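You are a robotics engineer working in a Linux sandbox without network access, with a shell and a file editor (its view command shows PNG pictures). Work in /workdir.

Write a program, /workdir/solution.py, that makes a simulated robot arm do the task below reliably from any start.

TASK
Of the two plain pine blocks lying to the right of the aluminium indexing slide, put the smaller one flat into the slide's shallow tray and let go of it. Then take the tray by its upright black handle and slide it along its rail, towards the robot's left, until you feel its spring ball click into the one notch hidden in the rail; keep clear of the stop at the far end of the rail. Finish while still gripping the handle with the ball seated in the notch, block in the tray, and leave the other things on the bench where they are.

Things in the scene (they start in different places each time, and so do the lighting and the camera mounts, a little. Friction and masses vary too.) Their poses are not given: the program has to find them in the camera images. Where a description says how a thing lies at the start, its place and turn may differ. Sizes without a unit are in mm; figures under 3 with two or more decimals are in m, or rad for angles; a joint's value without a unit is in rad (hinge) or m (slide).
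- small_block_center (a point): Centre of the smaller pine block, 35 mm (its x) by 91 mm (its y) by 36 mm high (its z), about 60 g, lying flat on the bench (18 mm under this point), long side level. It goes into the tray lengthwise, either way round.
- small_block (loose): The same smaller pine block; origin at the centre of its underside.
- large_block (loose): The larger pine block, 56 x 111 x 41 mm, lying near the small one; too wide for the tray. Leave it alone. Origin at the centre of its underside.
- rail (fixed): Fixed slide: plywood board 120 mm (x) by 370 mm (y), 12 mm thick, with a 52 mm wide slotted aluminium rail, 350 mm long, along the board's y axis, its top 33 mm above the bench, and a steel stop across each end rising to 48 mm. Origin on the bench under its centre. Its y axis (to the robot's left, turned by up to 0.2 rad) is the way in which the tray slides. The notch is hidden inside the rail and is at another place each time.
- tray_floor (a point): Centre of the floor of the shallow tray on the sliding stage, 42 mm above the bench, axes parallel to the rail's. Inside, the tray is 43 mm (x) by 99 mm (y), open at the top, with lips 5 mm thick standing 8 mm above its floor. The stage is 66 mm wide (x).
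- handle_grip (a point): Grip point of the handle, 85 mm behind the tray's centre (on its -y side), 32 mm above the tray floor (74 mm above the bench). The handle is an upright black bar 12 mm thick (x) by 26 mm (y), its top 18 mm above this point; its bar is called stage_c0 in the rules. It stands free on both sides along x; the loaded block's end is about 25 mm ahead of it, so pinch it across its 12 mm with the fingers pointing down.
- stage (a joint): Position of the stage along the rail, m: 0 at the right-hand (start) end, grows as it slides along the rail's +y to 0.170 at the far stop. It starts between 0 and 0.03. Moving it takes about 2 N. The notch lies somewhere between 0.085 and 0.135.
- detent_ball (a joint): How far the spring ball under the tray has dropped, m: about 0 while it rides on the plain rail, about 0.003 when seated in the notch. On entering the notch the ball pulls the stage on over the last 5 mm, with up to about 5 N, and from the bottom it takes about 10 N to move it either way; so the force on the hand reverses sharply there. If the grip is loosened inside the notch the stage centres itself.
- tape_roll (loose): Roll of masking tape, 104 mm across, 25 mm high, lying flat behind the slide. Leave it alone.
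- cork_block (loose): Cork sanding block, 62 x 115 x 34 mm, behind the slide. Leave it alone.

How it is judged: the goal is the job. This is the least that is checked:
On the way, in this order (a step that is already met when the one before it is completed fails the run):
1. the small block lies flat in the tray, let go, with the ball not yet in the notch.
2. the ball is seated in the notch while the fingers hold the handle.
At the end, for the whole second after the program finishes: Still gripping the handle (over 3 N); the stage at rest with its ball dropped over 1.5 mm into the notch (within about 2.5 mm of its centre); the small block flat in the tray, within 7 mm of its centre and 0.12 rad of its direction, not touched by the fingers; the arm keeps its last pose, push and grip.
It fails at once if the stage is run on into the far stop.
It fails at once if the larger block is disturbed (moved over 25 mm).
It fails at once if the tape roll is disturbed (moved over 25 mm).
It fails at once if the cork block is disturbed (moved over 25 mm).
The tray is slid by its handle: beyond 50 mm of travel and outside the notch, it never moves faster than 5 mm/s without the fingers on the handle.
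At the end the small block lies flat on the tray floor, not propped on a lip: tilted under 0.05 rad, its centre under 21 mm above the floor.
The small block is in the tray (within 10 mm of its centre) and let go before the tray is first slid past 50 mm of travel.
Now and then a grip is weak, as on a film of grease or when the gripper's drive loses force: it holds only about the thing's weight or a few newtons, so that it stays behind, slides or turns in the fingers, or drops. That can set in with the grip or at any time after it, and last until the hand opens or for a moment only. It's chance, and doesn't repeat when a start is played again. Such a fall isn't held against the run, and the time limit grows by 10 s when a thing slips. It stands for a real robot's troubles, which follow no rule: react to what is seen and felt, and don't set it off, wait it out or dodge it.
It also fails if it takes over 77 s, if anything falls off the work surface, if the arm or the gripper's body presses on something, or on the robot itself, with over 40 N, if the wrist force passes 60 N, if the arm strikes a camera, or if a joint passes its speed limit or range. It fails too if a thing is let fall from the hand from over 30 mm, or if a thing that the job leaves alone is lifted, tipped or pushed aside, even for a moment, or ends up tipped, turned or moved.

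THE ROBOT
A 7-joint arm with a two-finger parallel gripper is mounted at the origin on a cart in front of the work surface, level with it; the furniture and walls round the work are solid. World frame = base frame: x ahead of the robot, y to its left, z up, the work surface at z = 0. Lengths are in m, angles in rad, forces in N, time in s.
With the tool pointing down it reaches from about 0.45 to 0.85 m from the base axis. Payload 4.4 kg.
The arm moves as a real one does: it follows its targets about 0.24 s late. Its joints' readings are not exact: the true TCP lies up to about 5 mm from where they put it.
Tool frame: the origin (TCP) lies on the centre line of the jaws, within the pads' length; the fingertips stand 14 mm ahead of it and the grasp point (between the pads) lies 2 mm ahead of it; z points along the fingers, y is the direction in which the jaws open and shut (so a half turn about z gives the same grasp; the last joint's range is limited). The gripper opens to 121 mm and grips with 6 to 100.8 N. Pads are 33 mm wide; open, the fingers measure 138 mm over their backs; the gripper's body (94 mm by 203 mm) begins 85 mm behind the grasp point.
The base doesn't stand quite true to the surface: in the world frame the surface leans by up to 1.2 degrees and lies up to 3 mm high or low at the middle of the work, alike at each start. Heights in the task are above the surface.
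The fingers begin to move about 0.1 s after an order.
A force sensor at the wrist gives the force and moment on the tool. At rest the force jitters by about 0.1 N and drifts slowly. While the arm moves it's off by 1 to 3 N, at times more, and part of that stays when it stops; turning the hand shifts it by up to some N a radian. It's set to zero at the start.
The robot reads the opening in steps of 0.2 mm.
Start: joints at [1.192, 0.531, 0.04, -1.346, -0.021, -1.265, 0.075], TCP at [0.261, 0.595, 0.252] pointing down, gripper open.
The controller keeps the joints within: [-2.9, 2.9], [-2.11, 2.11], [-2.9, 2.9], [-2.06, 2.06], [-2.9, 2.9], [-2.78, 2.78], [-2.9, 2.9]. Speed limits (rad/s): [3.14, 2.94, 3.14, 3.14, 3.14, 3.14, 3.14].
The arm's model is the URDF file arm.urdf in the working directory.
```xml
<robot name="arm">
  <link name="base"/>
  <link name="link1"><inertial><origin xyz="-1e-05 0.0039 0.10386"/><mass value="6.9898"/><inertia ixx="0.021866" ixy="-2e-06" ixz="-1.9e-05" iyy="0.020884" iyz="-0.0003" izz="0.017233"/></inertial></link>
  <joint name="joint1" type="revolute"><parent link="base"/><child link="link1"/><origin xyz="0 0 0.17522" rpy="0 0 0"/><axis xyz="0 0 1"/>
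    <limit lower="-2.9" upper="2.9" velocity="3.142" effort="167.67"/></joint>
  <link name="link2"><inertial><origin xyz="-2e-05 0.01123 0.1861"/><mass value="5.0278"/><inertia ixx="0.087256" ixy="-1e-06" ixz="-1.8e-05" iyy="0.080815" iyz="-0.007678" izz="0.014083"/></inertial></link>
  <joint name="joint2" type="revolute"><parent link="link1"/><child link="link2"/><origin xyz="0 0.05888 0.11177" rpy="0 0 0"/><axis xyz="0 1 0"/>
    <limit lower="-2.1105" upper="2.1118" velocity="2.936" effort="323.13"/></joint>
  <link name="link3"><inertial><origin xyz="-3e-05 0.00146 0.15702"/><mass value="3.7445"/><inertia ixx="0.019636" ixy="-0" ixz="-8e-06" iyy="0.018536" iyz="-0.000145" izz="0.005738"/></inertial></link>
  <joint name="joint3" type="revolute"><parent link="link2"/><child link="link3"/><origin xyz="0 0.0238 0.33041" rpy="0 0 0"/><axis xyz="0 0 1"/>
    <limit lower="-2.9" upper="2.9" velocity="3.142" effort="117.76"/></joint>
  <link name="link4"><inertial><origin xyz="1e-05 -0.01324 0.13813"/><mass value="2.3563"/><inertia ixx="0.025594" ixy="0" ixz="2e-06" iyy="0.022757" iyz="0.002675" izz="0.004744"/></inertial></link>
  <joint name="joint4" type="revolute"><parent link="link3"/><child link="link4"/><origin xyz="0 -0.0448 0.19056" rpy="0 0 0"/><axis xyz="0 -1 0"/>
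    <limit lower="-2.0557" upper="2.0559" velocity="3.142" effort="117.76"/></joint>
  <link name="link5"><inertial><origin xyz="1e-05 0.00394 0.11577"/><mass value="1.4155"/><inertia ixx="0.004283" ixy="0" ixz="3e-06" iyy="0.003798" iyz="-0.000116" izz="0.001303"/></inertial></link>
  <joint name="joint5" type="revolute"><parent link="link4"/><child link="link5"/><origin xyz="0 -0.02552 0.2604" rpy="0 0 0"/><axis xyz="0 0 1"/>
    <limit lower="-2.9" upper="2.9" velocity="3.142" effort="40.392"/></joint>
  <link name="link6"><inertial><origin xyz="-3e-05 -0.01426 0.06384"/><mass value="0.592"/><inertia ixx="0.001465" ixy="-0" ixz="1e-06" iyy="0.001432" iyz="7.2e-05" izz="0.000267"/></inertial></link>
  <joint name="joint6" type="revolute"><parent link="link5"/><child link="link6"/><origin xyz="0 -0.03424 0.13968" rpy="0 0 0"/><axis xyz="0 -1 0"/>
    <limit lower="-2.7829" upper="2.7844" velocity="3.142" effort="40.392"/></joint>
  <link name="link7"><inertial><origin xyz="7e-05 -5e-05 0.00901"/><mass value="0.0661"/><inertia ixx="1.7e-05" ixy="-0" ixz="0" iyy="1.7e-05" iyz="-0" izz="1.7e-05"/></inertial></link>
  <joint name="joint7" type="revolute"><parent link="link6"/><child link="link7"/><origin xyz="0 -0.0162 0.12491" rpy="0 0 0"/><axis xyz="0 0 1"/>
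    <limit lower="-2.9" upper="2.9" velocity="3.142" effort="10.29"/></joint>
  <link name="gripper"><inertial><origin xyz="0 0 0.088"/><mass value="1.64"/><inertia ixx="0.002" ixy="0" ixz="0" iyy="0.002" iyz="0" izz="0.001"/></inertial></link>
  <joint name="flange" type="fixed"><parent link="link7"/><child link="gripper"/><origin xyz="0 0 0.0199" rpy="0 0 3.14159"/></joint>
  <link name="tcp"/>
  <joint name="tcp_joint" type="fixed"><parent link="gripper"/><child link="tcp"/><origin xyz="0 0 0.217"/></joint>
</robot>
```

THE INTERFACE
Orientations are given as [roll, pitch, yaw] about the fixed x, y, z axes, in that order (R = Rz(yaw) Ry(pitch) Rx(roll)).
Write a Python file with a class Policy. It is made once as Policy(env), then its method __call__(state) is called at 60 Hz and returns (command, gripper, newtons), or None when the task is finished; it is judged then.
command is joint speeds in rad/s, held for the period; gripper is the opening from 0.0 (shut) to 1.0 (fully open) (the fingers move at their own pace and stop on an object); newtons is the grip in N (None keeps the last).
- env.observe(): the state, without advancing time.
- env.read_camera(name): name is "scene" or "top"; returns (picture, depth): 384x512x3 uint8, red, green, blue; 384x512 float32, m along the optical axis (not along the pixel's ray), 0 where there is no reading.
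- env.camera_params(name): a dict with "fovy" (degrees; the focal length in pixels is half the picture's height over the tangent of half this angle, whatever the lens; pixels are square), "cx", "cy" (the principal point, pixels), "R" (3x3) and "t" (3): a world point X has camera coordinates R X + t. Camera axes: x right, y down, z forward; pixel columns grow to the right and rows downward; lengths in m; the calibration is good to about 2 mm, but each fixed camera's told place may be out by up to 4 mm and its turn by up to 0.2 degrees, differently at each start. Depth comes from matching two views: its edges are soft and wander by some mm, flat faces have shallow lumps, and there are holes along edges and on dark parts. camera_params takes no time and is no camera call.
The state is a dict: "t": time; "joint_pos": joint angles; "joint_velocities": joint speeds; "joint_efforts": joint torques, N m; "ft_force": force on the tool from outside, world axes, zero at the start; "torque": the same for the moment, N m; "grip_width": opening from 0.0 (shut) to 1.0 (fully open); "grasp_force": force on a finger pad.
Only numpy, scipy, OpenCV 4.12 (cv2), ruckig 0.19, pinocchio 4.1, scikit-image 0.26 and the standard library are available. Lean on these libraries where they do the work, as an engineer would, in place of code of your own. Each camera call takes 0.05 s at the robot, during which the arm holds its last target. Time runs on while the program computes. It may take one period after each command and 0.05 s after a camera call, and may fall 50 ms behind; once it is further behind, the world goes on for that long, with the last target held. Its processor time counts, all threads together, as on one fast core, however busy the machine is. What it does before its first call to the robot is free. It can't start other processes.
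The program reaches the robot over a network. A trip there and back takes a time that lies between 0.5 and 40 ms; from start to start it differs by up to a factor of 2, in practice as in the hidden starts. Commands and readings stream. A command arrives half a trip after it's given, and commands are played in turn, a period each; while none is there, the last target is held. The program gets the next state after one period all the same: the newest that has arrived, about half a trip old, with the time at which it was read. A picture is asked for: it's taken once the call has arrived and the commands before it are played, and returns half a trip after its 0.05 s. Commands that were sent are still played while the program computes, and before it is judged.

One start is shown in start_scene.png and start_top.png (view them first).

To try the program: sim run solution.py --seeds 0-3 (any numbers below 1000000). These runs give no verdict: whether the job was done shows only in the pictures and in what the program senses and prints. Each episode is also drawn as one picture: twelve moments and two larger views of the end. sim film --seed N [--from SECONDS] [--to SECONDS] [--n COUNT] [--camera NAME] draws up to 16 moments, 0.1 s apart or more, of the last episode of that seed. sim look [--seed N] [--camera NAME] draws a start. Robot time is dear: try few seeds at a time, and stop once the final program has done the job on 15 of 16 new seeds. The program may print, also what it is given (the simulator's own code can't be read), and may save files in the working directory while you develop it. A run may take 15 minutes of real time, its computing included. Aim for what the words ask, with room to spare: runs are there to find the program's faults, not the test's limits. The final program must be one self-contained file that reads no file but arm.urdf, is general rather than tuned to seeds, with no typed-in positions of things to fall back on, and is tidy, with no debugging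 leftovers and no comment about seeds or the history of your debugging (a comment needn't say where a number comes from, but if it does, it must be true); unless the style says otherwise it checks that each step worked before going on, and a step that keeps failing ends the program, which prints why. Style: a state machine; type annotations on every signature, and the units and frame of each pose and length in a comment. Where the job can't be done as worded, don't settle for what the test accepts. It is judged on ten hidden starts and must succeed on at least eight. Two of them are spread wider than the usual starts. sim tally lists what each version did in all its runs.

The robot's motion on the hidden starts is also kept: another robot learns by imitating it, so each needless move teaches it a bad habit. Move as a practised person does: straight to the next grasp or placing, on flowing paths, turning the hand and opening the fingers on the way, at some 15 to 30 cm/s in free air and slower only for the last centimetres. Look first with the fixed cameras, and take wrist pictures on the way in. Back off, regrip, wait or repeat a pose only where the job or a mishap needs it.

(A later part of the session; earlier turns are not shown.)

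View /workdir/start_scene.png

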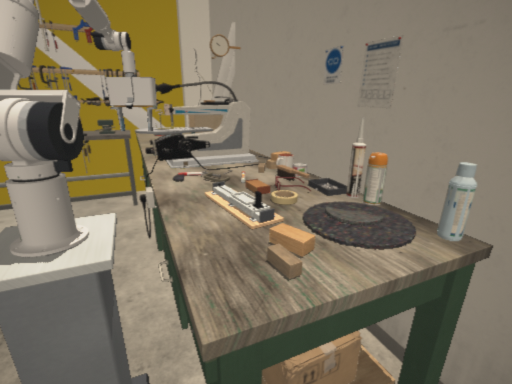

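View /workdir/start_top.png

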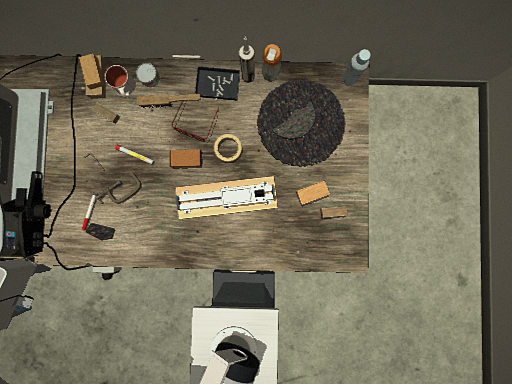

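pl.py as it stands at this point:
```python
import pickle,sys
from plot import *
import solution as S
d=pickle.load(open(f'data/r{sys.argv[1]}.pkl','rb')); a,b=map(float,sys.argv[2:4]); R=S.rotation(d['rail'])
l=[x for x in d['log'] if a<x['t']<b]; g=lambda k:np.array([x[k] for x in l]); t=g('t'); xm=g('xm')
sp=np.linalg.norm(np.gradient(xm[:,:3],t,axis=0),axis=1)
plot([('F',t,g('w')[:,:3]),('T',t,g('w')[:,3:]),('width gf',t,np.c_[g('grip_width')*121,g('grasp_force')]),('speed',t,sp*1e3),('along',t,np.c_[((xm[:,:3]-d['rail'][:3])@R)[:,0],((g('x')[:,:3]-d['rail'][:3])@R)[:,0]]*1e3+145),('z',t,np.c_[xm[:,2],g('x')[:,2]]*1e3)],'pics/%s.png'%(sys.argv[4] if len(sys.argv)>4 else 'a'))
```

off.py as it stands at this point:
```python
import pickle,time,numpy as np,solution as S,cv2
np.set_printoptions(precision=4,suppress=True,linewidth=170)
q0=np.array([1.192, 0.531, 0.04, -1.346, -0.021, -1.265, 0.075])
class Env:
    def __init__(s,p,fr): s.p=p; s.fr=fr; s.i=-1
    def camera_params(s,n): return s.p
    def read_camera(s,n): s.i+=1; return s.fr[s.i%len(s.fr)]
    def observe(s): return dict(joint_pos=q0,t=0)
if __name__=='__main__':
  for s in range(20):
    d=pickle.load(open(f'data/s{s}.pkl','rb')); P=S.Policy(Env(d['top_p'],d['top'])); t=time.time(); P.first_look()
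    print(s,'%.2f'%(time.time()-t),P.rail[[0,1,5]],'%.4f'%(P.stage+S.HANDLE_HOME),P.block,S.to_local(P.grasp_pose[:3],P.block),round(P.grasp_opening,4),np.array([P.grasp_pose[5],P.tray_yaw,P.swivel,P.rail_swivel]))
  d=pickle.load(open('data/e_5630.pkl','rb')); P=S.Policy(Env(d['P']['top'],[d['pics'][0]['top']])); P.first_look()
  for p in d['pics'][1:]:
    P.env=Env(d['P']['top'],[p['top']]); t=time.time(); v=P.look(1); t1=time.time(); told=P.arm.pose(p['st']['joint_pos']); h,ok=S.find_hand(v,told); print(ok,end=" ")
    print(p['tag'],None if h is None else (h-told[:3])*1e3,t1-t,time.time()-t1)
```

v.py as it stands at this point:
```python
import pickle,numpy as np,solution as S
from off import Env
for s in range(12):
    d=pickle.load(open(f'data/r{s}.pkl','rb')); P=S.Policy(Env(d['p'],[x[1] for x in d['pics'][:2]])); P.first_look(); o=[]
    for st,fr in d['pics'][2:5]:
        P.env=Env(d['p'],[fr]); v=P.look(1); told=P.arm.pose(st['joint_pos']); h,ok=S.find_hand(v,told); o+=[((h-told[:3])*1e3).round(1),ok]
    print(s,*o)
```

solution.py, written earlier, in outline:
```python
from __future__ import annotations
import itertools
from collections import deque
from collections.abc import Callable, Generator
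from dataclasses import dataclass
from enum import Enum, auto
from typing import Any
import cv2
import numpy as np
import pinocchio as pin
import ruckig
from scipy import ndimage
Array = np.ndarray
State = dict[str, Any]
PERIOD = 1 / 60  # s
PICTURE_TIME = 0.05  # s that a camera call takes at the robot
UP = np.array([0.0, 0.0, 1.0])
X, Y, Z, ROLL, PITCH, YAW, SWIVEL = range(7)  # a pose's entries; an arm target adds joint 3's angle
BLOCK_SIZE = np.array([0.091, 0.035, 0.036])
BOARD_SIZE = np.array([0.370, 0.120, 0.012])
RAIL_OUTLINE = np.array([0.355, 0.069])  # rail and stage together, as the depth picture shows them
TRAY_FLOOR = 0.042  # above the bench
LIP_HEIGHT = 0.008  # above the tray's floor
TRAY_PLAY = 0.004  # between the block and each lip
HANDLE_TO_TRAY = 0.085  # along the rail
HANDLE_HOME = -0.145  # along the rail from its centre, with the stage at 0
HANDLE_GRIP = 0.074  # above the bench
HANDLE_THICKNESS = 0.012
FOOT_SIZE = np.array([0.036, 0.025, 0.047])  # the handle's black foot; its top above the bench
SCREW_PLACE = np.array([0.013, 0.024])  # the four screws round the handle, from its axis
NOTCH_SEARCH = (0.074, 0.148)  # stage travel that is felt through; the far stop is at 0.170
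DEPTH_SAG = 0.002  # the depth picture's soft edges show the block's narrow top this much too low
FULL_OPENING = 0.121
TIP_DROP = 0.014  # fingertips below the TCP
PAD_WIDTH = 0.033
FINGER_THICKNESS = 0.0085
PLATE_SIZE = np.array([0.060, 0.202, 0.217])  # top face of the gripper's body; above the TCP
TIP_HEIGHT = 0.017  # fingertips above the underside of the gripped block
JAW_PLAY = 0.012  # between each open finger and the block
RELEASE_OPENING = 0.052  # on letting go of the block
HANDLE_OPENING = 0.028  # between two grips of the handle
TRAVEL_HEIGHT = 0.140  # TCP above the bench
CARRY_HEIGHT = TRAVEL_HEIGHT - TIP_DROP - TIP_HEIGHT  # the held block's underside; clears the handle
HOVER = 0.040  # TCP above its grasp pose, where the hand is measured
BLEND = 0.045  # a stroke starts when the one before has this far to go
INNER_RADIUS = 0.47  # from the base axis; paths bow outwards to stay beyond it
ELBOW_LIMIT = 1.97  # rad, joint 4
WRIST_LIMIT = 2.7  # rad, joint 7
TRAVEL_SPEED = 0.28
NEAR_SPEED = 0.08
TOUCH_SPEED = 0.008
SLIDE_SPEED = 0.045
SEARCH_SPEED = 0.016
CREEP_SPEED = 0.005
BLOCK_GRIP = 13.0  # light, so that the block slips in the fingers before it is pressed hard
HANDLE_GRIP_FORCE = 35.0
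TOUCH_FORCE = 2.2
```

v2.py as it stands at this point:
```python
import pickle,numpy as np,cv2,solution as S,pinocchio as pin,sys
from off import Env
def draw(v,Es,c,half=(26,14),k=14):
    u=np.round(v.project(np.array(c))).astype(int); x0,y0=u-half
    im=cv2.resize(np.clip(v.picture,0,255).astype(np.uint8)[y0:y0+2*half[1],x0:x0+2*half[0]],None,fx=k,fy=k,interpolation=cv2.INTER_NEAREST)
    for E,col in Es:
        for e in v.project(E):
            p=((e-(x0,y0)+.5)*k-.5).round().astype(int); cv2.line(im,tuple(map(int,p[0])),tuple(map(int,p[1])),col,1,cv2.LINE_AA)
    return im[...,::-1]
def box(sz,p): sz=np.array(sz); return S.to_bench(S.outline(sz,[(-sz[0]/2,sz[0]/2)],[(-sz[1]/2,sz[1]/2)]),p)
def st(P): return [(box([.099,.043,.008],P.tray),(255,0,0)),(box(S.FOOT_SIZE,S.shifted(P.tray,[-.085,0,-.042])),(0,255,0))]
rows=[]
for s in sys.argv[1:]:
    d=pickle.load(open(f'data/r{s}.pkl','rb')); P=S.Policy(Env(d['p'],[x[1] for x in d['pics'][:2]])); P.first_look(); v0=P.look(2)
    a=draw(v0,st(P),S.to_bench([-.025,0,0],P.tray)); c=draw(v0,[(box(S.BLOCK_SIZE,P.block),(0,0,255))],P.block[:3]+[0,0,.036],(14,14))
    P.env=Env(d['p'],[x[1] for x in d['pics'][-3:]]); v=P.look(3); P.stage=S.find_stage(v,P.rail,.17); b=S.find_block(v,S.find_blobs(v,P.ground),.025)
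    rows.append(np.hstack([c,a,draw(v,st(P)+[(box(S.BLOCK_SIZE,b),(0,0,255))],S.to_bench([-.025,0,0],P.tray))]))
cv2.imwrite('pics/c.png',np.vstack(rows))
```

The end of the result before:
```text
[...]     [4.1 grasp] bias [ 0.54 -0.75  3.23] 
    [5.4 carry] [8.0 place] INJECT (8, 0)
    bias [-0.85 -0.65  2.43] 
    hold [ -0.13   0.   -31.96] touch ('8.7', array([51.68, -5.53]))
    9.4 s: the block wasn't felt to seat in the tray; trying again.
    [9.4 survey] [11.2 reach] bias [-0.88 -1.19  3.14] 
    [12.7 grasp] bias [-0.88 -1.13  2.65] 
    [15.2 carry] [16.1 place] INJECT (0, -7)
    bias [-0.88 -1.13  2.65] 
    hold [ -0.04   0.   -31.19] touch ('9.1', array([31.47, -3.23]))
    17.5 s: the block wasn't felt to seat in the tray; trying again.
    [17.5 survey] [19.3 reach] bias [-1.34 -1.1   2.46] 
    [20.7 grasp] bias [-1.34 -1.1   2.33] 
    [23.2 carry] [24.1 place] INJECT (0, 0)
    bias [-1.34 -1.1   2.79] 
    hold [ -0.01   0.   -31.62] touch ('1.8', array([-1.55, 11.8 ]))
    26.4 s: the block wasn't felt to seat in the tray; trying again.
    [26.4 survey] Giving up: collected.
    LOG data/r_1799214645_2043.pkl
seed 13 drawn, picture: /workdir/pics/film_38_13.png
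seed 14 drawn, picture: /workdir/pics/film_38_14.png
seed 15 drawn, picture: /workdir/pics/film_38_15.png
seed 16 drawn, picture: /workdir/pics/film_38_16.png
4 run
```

```bash
cd /workdir; python3 pl.py 13 7.5 9.6 a; cat > v.py <<'E'
import pickle,numpy as np,solution as S,cv2
from off import Env
d=pickle.load(open(f'data/r15.pkl','rb')); P=S.Policy(Env(d['p'],[x[1] for x in d['pics'][:2]])); P.first_look(); T=[]
for i in (2,3,4,8,9,10):
    st,fr=d['pics'][i]; P.env=Env(d['p'],[fr]); v=P.look(1); told=P.arm.pose(st['joint_pos']); h,ok=S.find_hand(v,told); print(i,st['t'],(h-told[:3])*1e3,ok,(P.arm.pose(st['joint_pos']+st['joint_velocities']*.01)-told)[:3]*1e5)
    a,b=np.mgrid[-.07:.07:.0005,-.13:.13:.0005]
    im=S.sample(v.picture,v.project(S.to_bench(np.stack([a,b,a*0+.217],-1),np.r_[h,told[3:]]))).astype(np.uint8)
    for x in (-.03,.03): im[int((x+.07)/.0005),::4]=(255,0,0)
    for y in (-.101,.101): im[::4,int((y+.13)/.0005)]=(255,0,0)
    T.append(im)
cv2.imwrite('pics/b.png',np.vstack([np.hstack(T[:3]),np.hstack(T[3:])])[...,::-1])
import glob
T=[]
for f in sorted(glob.glob('data/p_*')):
    d=pickle.load(open(f,'rb')); P=S.Policy(Env(d['tp'],d['first'])); P.first_look(); w=S.View(Env(d['sp'],d['scene']),'scene',2)
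    u=w.project(P.tray[:3]+[0,0,.02]).astype(int); im=cv2.resize(w.picture[u[1]-20:u[1]+20,u[0]-25:u[0]+25].astype(np.uint8),None,fx=8,fy=8,interpolation=cv2.INTER_CUBIC)
    T.append(cv2.putText(im,f[7:-4]+str(d['off']),(5,20),0,.7,(255,0,0),2))
while len(T)%4: T.append(T[0]*0)
cv2.imwrite('pics/c.png',np.vstack([np.hstack(T[i:i+4]) for i in range(0,len(T),4)])[...,::-1])
E
python3 v.py
```

View /workdir/pics/a.png

View /workdir/pics/b.png

View /workdir/pics/c.png

```text
2 4.3167 [  1.9538   0.0679 -10.7175] True [ -21.4576  -64.6721 -157.5595]
3 5.6167 [ 2.1133  1.1054 -7.5451] True [ 0.1801 -2.0642 -0.1523]
4 8.3417 [  2.0553   5.251  -10.8415] True [ 18.6698  19.3258 -92.0261]
8 13.175 [ 1.6936  2.9243 -9.226 ] True [  13.4293 -215.7598  -50.5877]
9 15.7083 [ 1.5086  5.251  -8.937 ] True [ 2.2446  2.1017 -1.8861]
10 16.65 [  2.0047   5.2807 -10.4838] True [  0.6219   0.2094 -42.7685]
```

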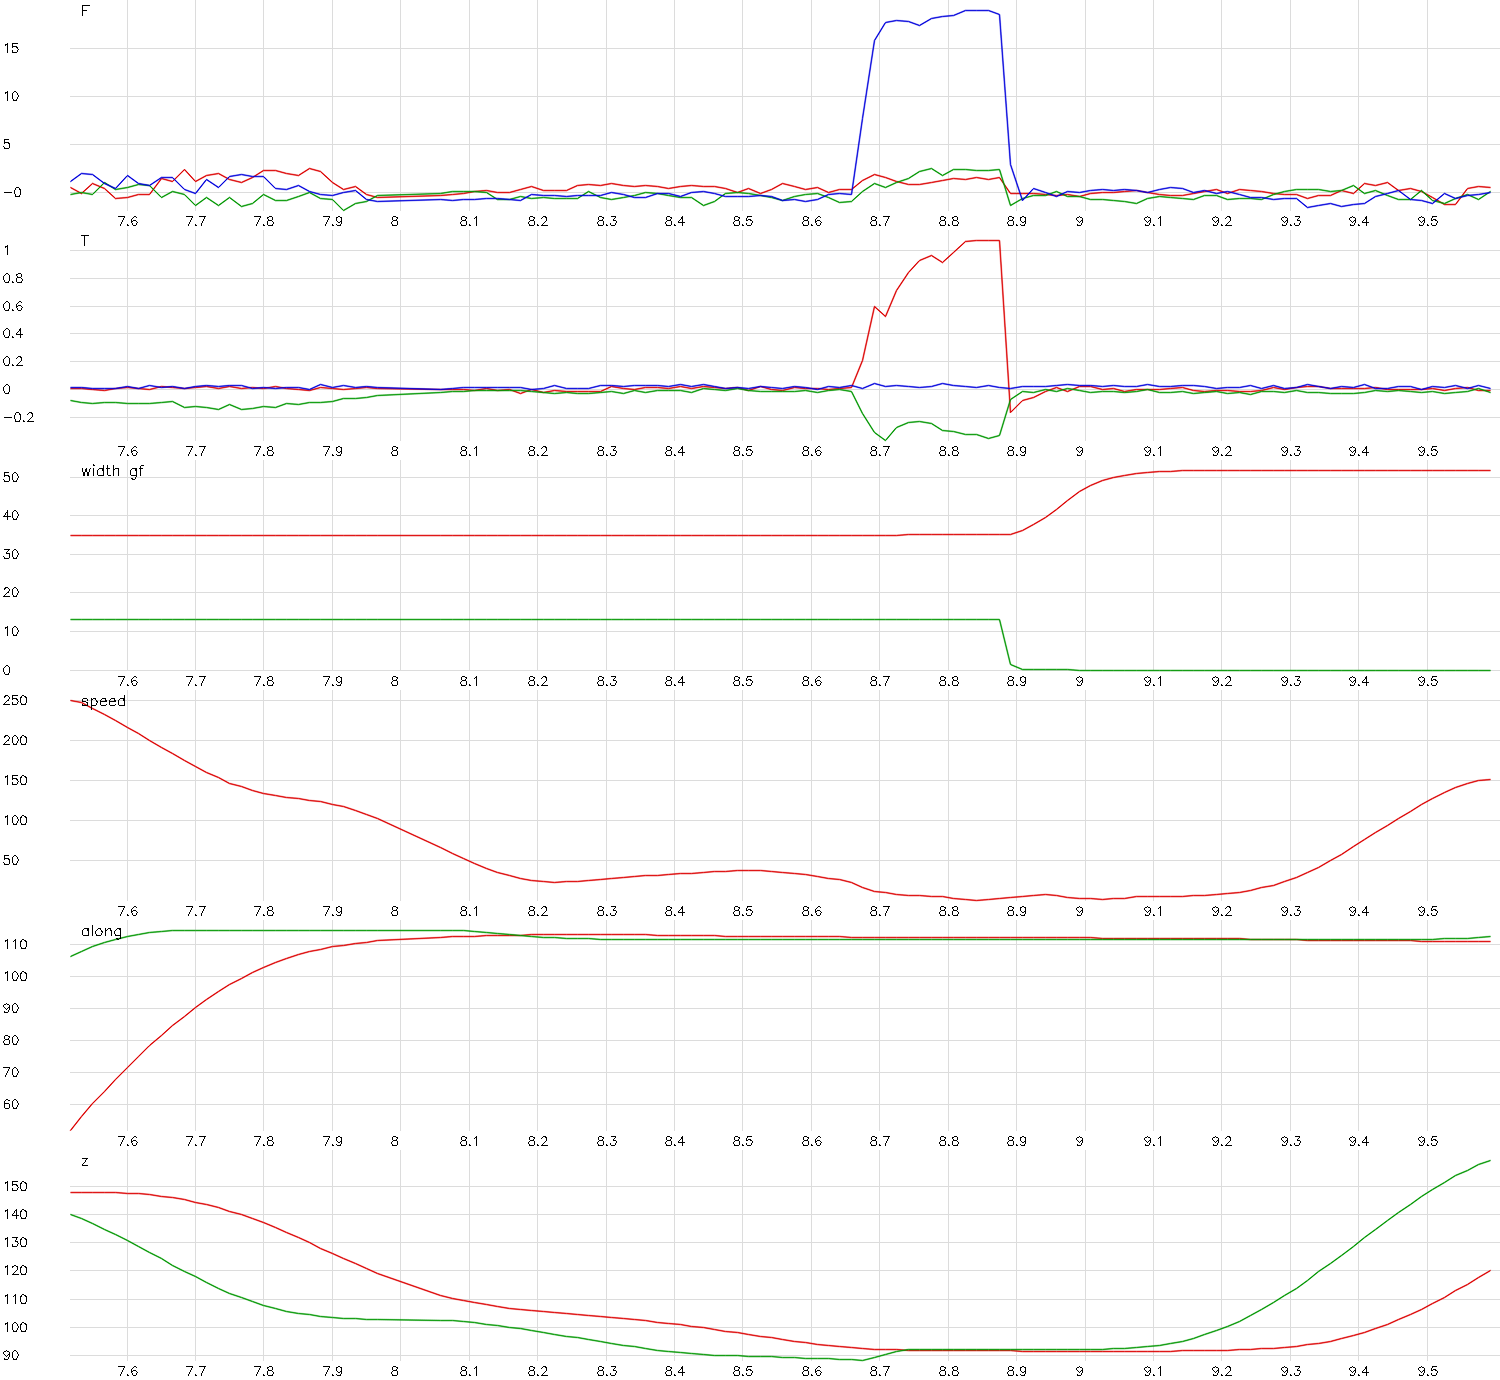

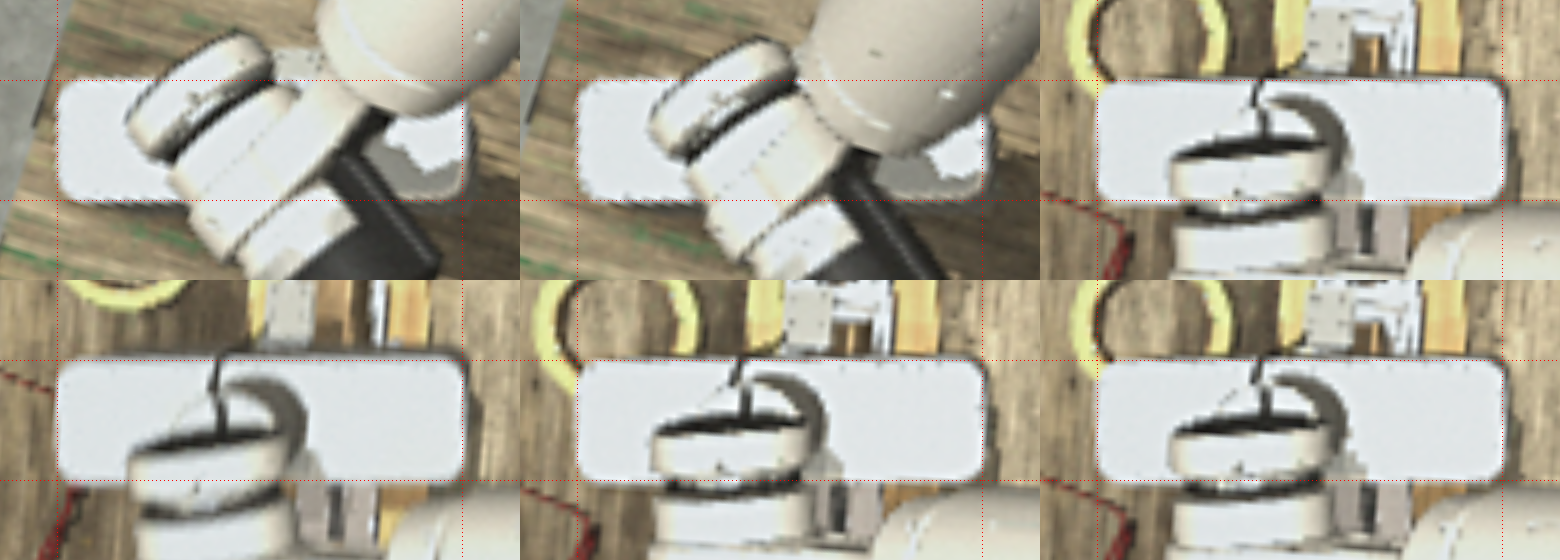

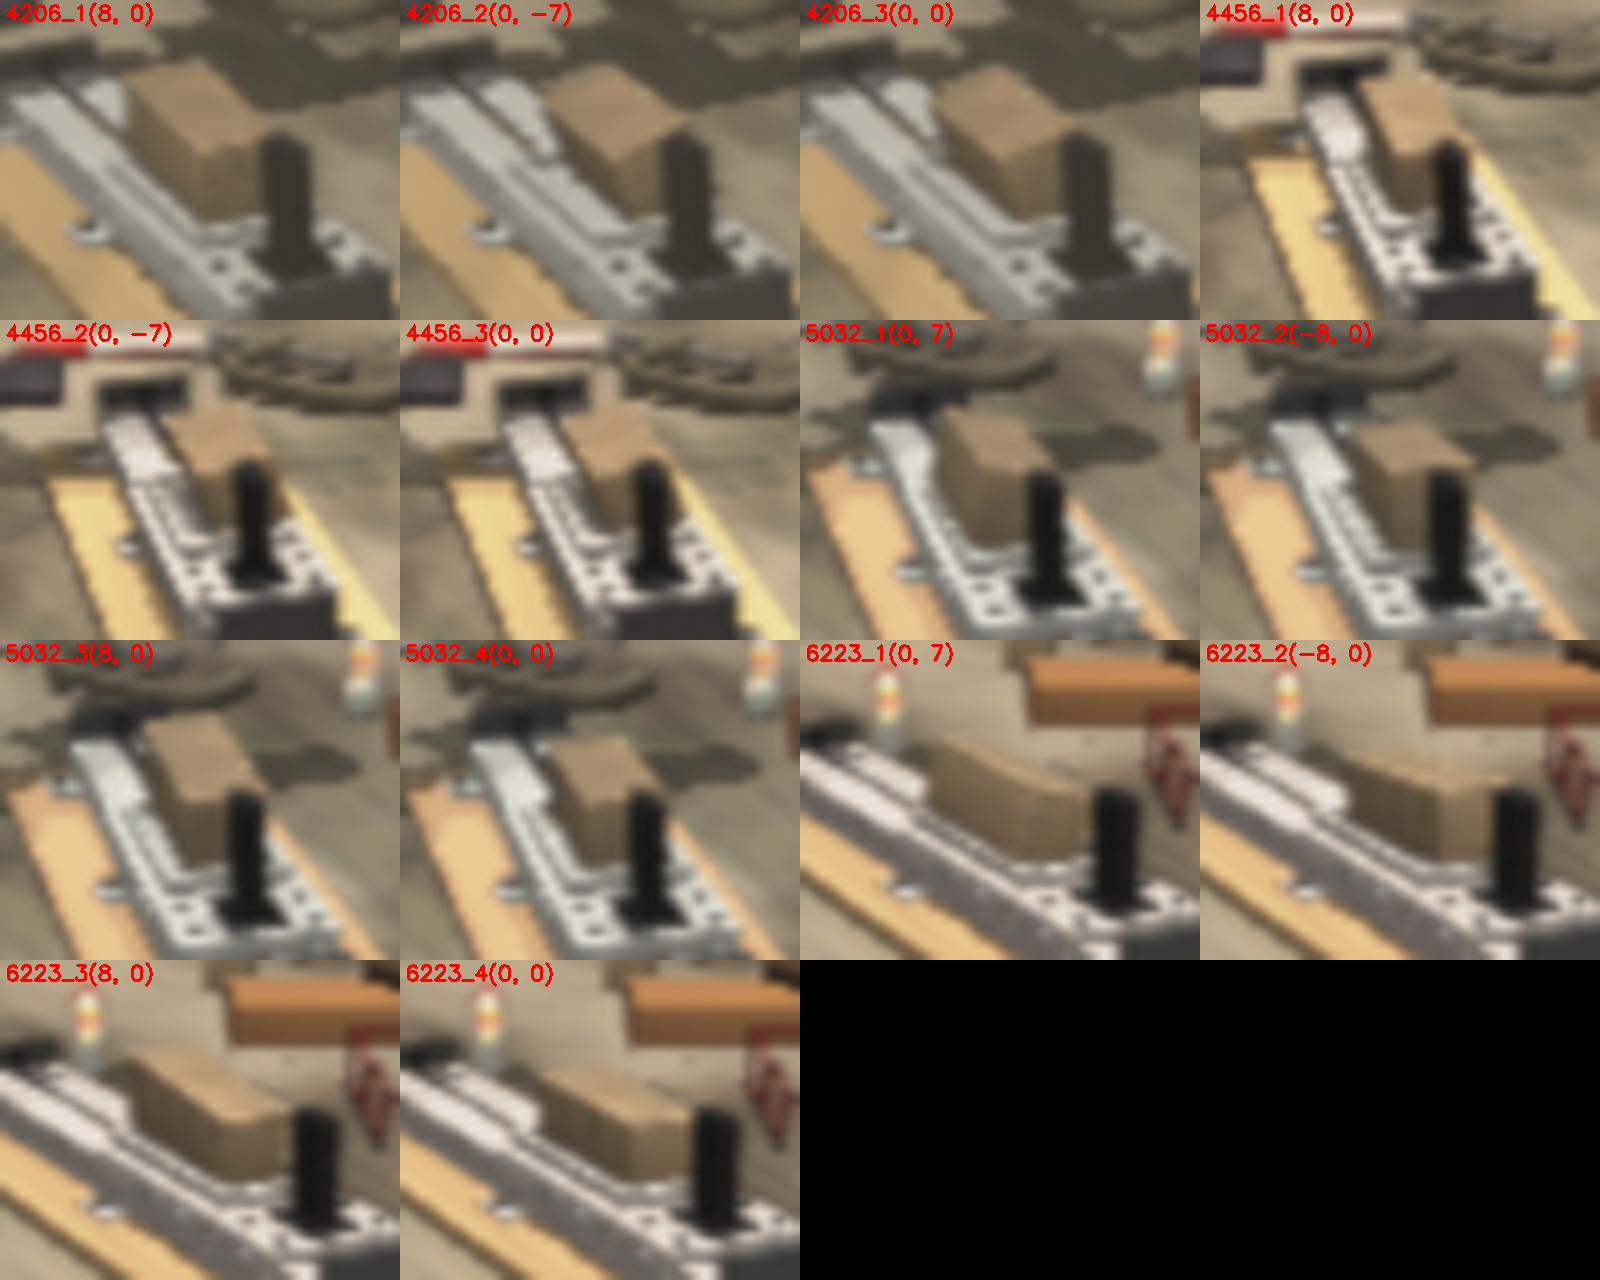

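```bash
cd /workdir; python3 pl.py 13 4.5 8 a; cat > tilt.py <<'E'
import pickle,numpy as np,solution as S,cv2,glob,itertools,time
from solution import *
from off import Env
np.set_printoptions(precision=2,suppress=True)
def find_tilt(side,block,handle):
    half=BLOCK_SIZE/2; top=shifted(block,BLOCK_SIZE[Z]*UP); eye=to_local(side.camera.inverse().translation,top)
    corners=np.array([[1,1,0],[-1,1,0],[-1,-1,0],[1,-1,0]])*half
    edges=[(corners[i-1],corners[i]) for i in range(4)]
    edges+=[(c,c-0.026*UP) for c in corners if (np.sign(c[:2])*eye[:2]>half[:2]).any()]
    edges=np.array(edges); sh=np.linspace(.1,.9,10)[:,None]; pts=edges[:,:1]*(1-sh)+edges[:,1:]*sh
    px=side.project(to_bench(pts,top)); d=px[:,-1]-px[:,0]; ln=np.linalg.norm(d,axis=1); n=d[:,::-1]*[-1,1]/ln[:,None]
    bar=side.project(to_bench(np.array(list(itertools.product((-.015,.015),(-.009,.009),(.04,.096)))),handle))
    clear=~((px>bar.min(0))&(px<bar.max(0))).all(-1)
    best=np.r_[0,0,0,top[PITCH]]
    for spans in ((.003,.008,.36,.18),(.001,.002,.06,.03)):
        res=[]
        for roll,pitch in itertools.product(best[2]+np.linspace(-1,1,13)*spans[2],best[3]+np.linspace(-1,1,13)*spans[3]):
            pose=np.r_[top[:3],roll,pitch,top[YAW]]
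            sft=np.array([(best[0]+a*spans[0],0,best[1]+b*spans[1]) for a in (-1,-.5,0,.5,1) for b in np.linspace(-1,1,9)])
            p=side.project(to_bench(pts,pose)+sft[:,None,None])
            g=sample(side.picture,p+.6*n[:,None])-sample(side.picture,p-.6*n[:,None])
            m=np.linalg.norm((g*clear[...,None]).sum(2),axis=-1)/np.maximum(clear.sum(1),1)
            sc=(np.sqrt(m+2)*ln*clear.mean(1)).sum(1); k=sc.argmax(); res.append((sc[k],sft[k,0],sft[k,2],roll,pitch))
        best=np.array(max(res)[1:])
    pose=np.r_[top[:3]+[best[0],0,best[1]],best[2],best[3],top[YAW]]
    return best,to_bench(edges,pose)
T=[]
for f in sorted(glob.glob('data/p_*')):
    d=pickle.load(open(f,'rb')); P=S.Policy(Env(d['tp'],d['first'])); P.first_look(); w=S.View(Env(d['sp'],d['scene']),'scene',2)
    P.env=Env(d['tp'],d['top']); v=P.look(3); b=find_block(v,find_blobs(v,P.ground),.025)
    w.rebase(find_bench(w))
    pieces = outline(BOARD_SIZE, cuts(-0.18, 0.18, 6), cuts(0.032, 0.057, 1, mirrored=True))
    r2=fit_outline(w,pieces,P.rail,(0.5,0.5,-0.35),[X,Y],.016); w.rebase(pin.SE3(np.eye(3),r2[:3]-P.rail[:3]))
    t=time.time(); best,E=find_tilt(w,b,shifted(P.tray,[-.085,0,-.042]))
    print(f[7:-4],d['off'],'reg',(r2-P.rail)[:2]*1e3,'top',to_local(b[:3],P.tray)*1e3,'%.2f'%b[4],'fit',best*[1e3,1e3,1,1],'z %.1f'%((to_bench(.036*UP,b)[2]+best[1]-.078)*1e3),'%.2f'%(time.time()-t))
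    u=w.project(P.tray[:3]+[0,0,.02]).astype(int); im=cv2.resize(w.picture[u[1]-20:u[1]+20,u[0]-25:u[0]+25].astype(np.uint8),None,fx=8,fy=8,interpolation=cv2.INTER_CUBIC)
    for e in w.project(np.r_[E,to_bench(pieces,P.rail)]):
        p=((e-(u-(25,20))+.5)*8-.5).round().astype(int); cv2.line(im,tuple(map(int,p[0])),tuple(map(int,p[1])),(0,0,255),1,cv2.LINE_AA)
    T.append(cv2.putText(im,f[7:-4]+str(d['off']),(5,20),0,.7,(255,0,0),2))
while len(T)%4: T.append(T[0]*0)
cv2.imwrite('pics/c.png',np.vstack([np.hstack(T[i:i+4]) for i in range(0,len(T),4)])[...,::-1])
E
python3 tilt.py
```

View /workdir/pics/a.png

View /workdir/pics/c.png

```text
4206_1 (8, 0) reg [ 0.02 -8.04] top [10.91 -0.78  5.  ] -0.14 fit [-2.   -1.5  -0.04 -0.09] z 3.2 0.18
4206_2 (0, -7) reg [-0.08 -7.11] top [-2.   -2.48  4.84] -0.00 fit [-1.5  -2.5  -0.32 -0.02] z 2.3 0.17
4206_3 (0, 0) reg [-0.09 -6.98] top [-0.78  1.3   4.57] -0.00 fit [-2.5  -1.5  -0.29 -0.01] z 3.1 0.18
4456_1 (8, 0) reg [3.76 2.43] top [ 8.56 -1.12  4.73] -0.11 fit [-4.   10.   -0.14  0.09] z 14.5 0.17
4456_2 (0, -7) reg [ 3.46 -0.22] top [ 1.33 -1.8   2.02] -0.00 fit [-3.5  -2.    0.27 -0.01] z 0.0 0.18
4456_3 (0, 0) reg [3.73 1.9 ] top [-1.77  0.37  2.  ] -0.00 fit [-2.5  -2.5   0.24 -0.04] z -0.5 0.17
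5032_1 (0, 7) reg [-4.32 -8.69] top [0.28 0.37 6.78] -0.00 fit [-4.    3.    0.19  0.05] z 9.8 0.18
5032_2 (-8, 0) reg [-3.39 -1.82] top [-11.58  -1.4    5.18] 0.09 fit [-2.    1.5  -0.04  0.11] z 6.5 0.17
5032_3 (8, 0) reg [-4.29 -9.77] top [ 5.45 -1.5   4.56] -0.00 fit [-3.    4.5   0.04 -0.12] z 9.1 0.18
5032_4 (0, 0) reg [-4.04 -8.59] top [ 1.17 -1.54  0.94] -0.00 fit [-3.    4.   -0.04  0.03] z 4.9 0.18
6223_1 (0, 7) reg [ -5.9  -22.99] top [0.81 1.28 6.31] -0.00 fit [ 1.5  -6.    0.42  0.07] z 0.3 0.18
6223_2 (-8, 0) reg [ -5.9  -22.99] top [-12.74   0.68   7.7 ] 0.17 fit [ 2.   -6.5   0.25  0.2 ] z 0.7 0.18
6223_3 (8, 0) reg [ -5.9  -22.99] top [8.69 0.03 6.7 ] -0.00 fit [ 0.5  -4.    0.05  0.01] z 2.7 0.18
6223_4 (0, 0) reg [ -5.9  -22.99] top [1.26 0.46 2.47] -0.00 fit [ 2.5  -9.5   0.4   0.12] z -7.0 0.18
```

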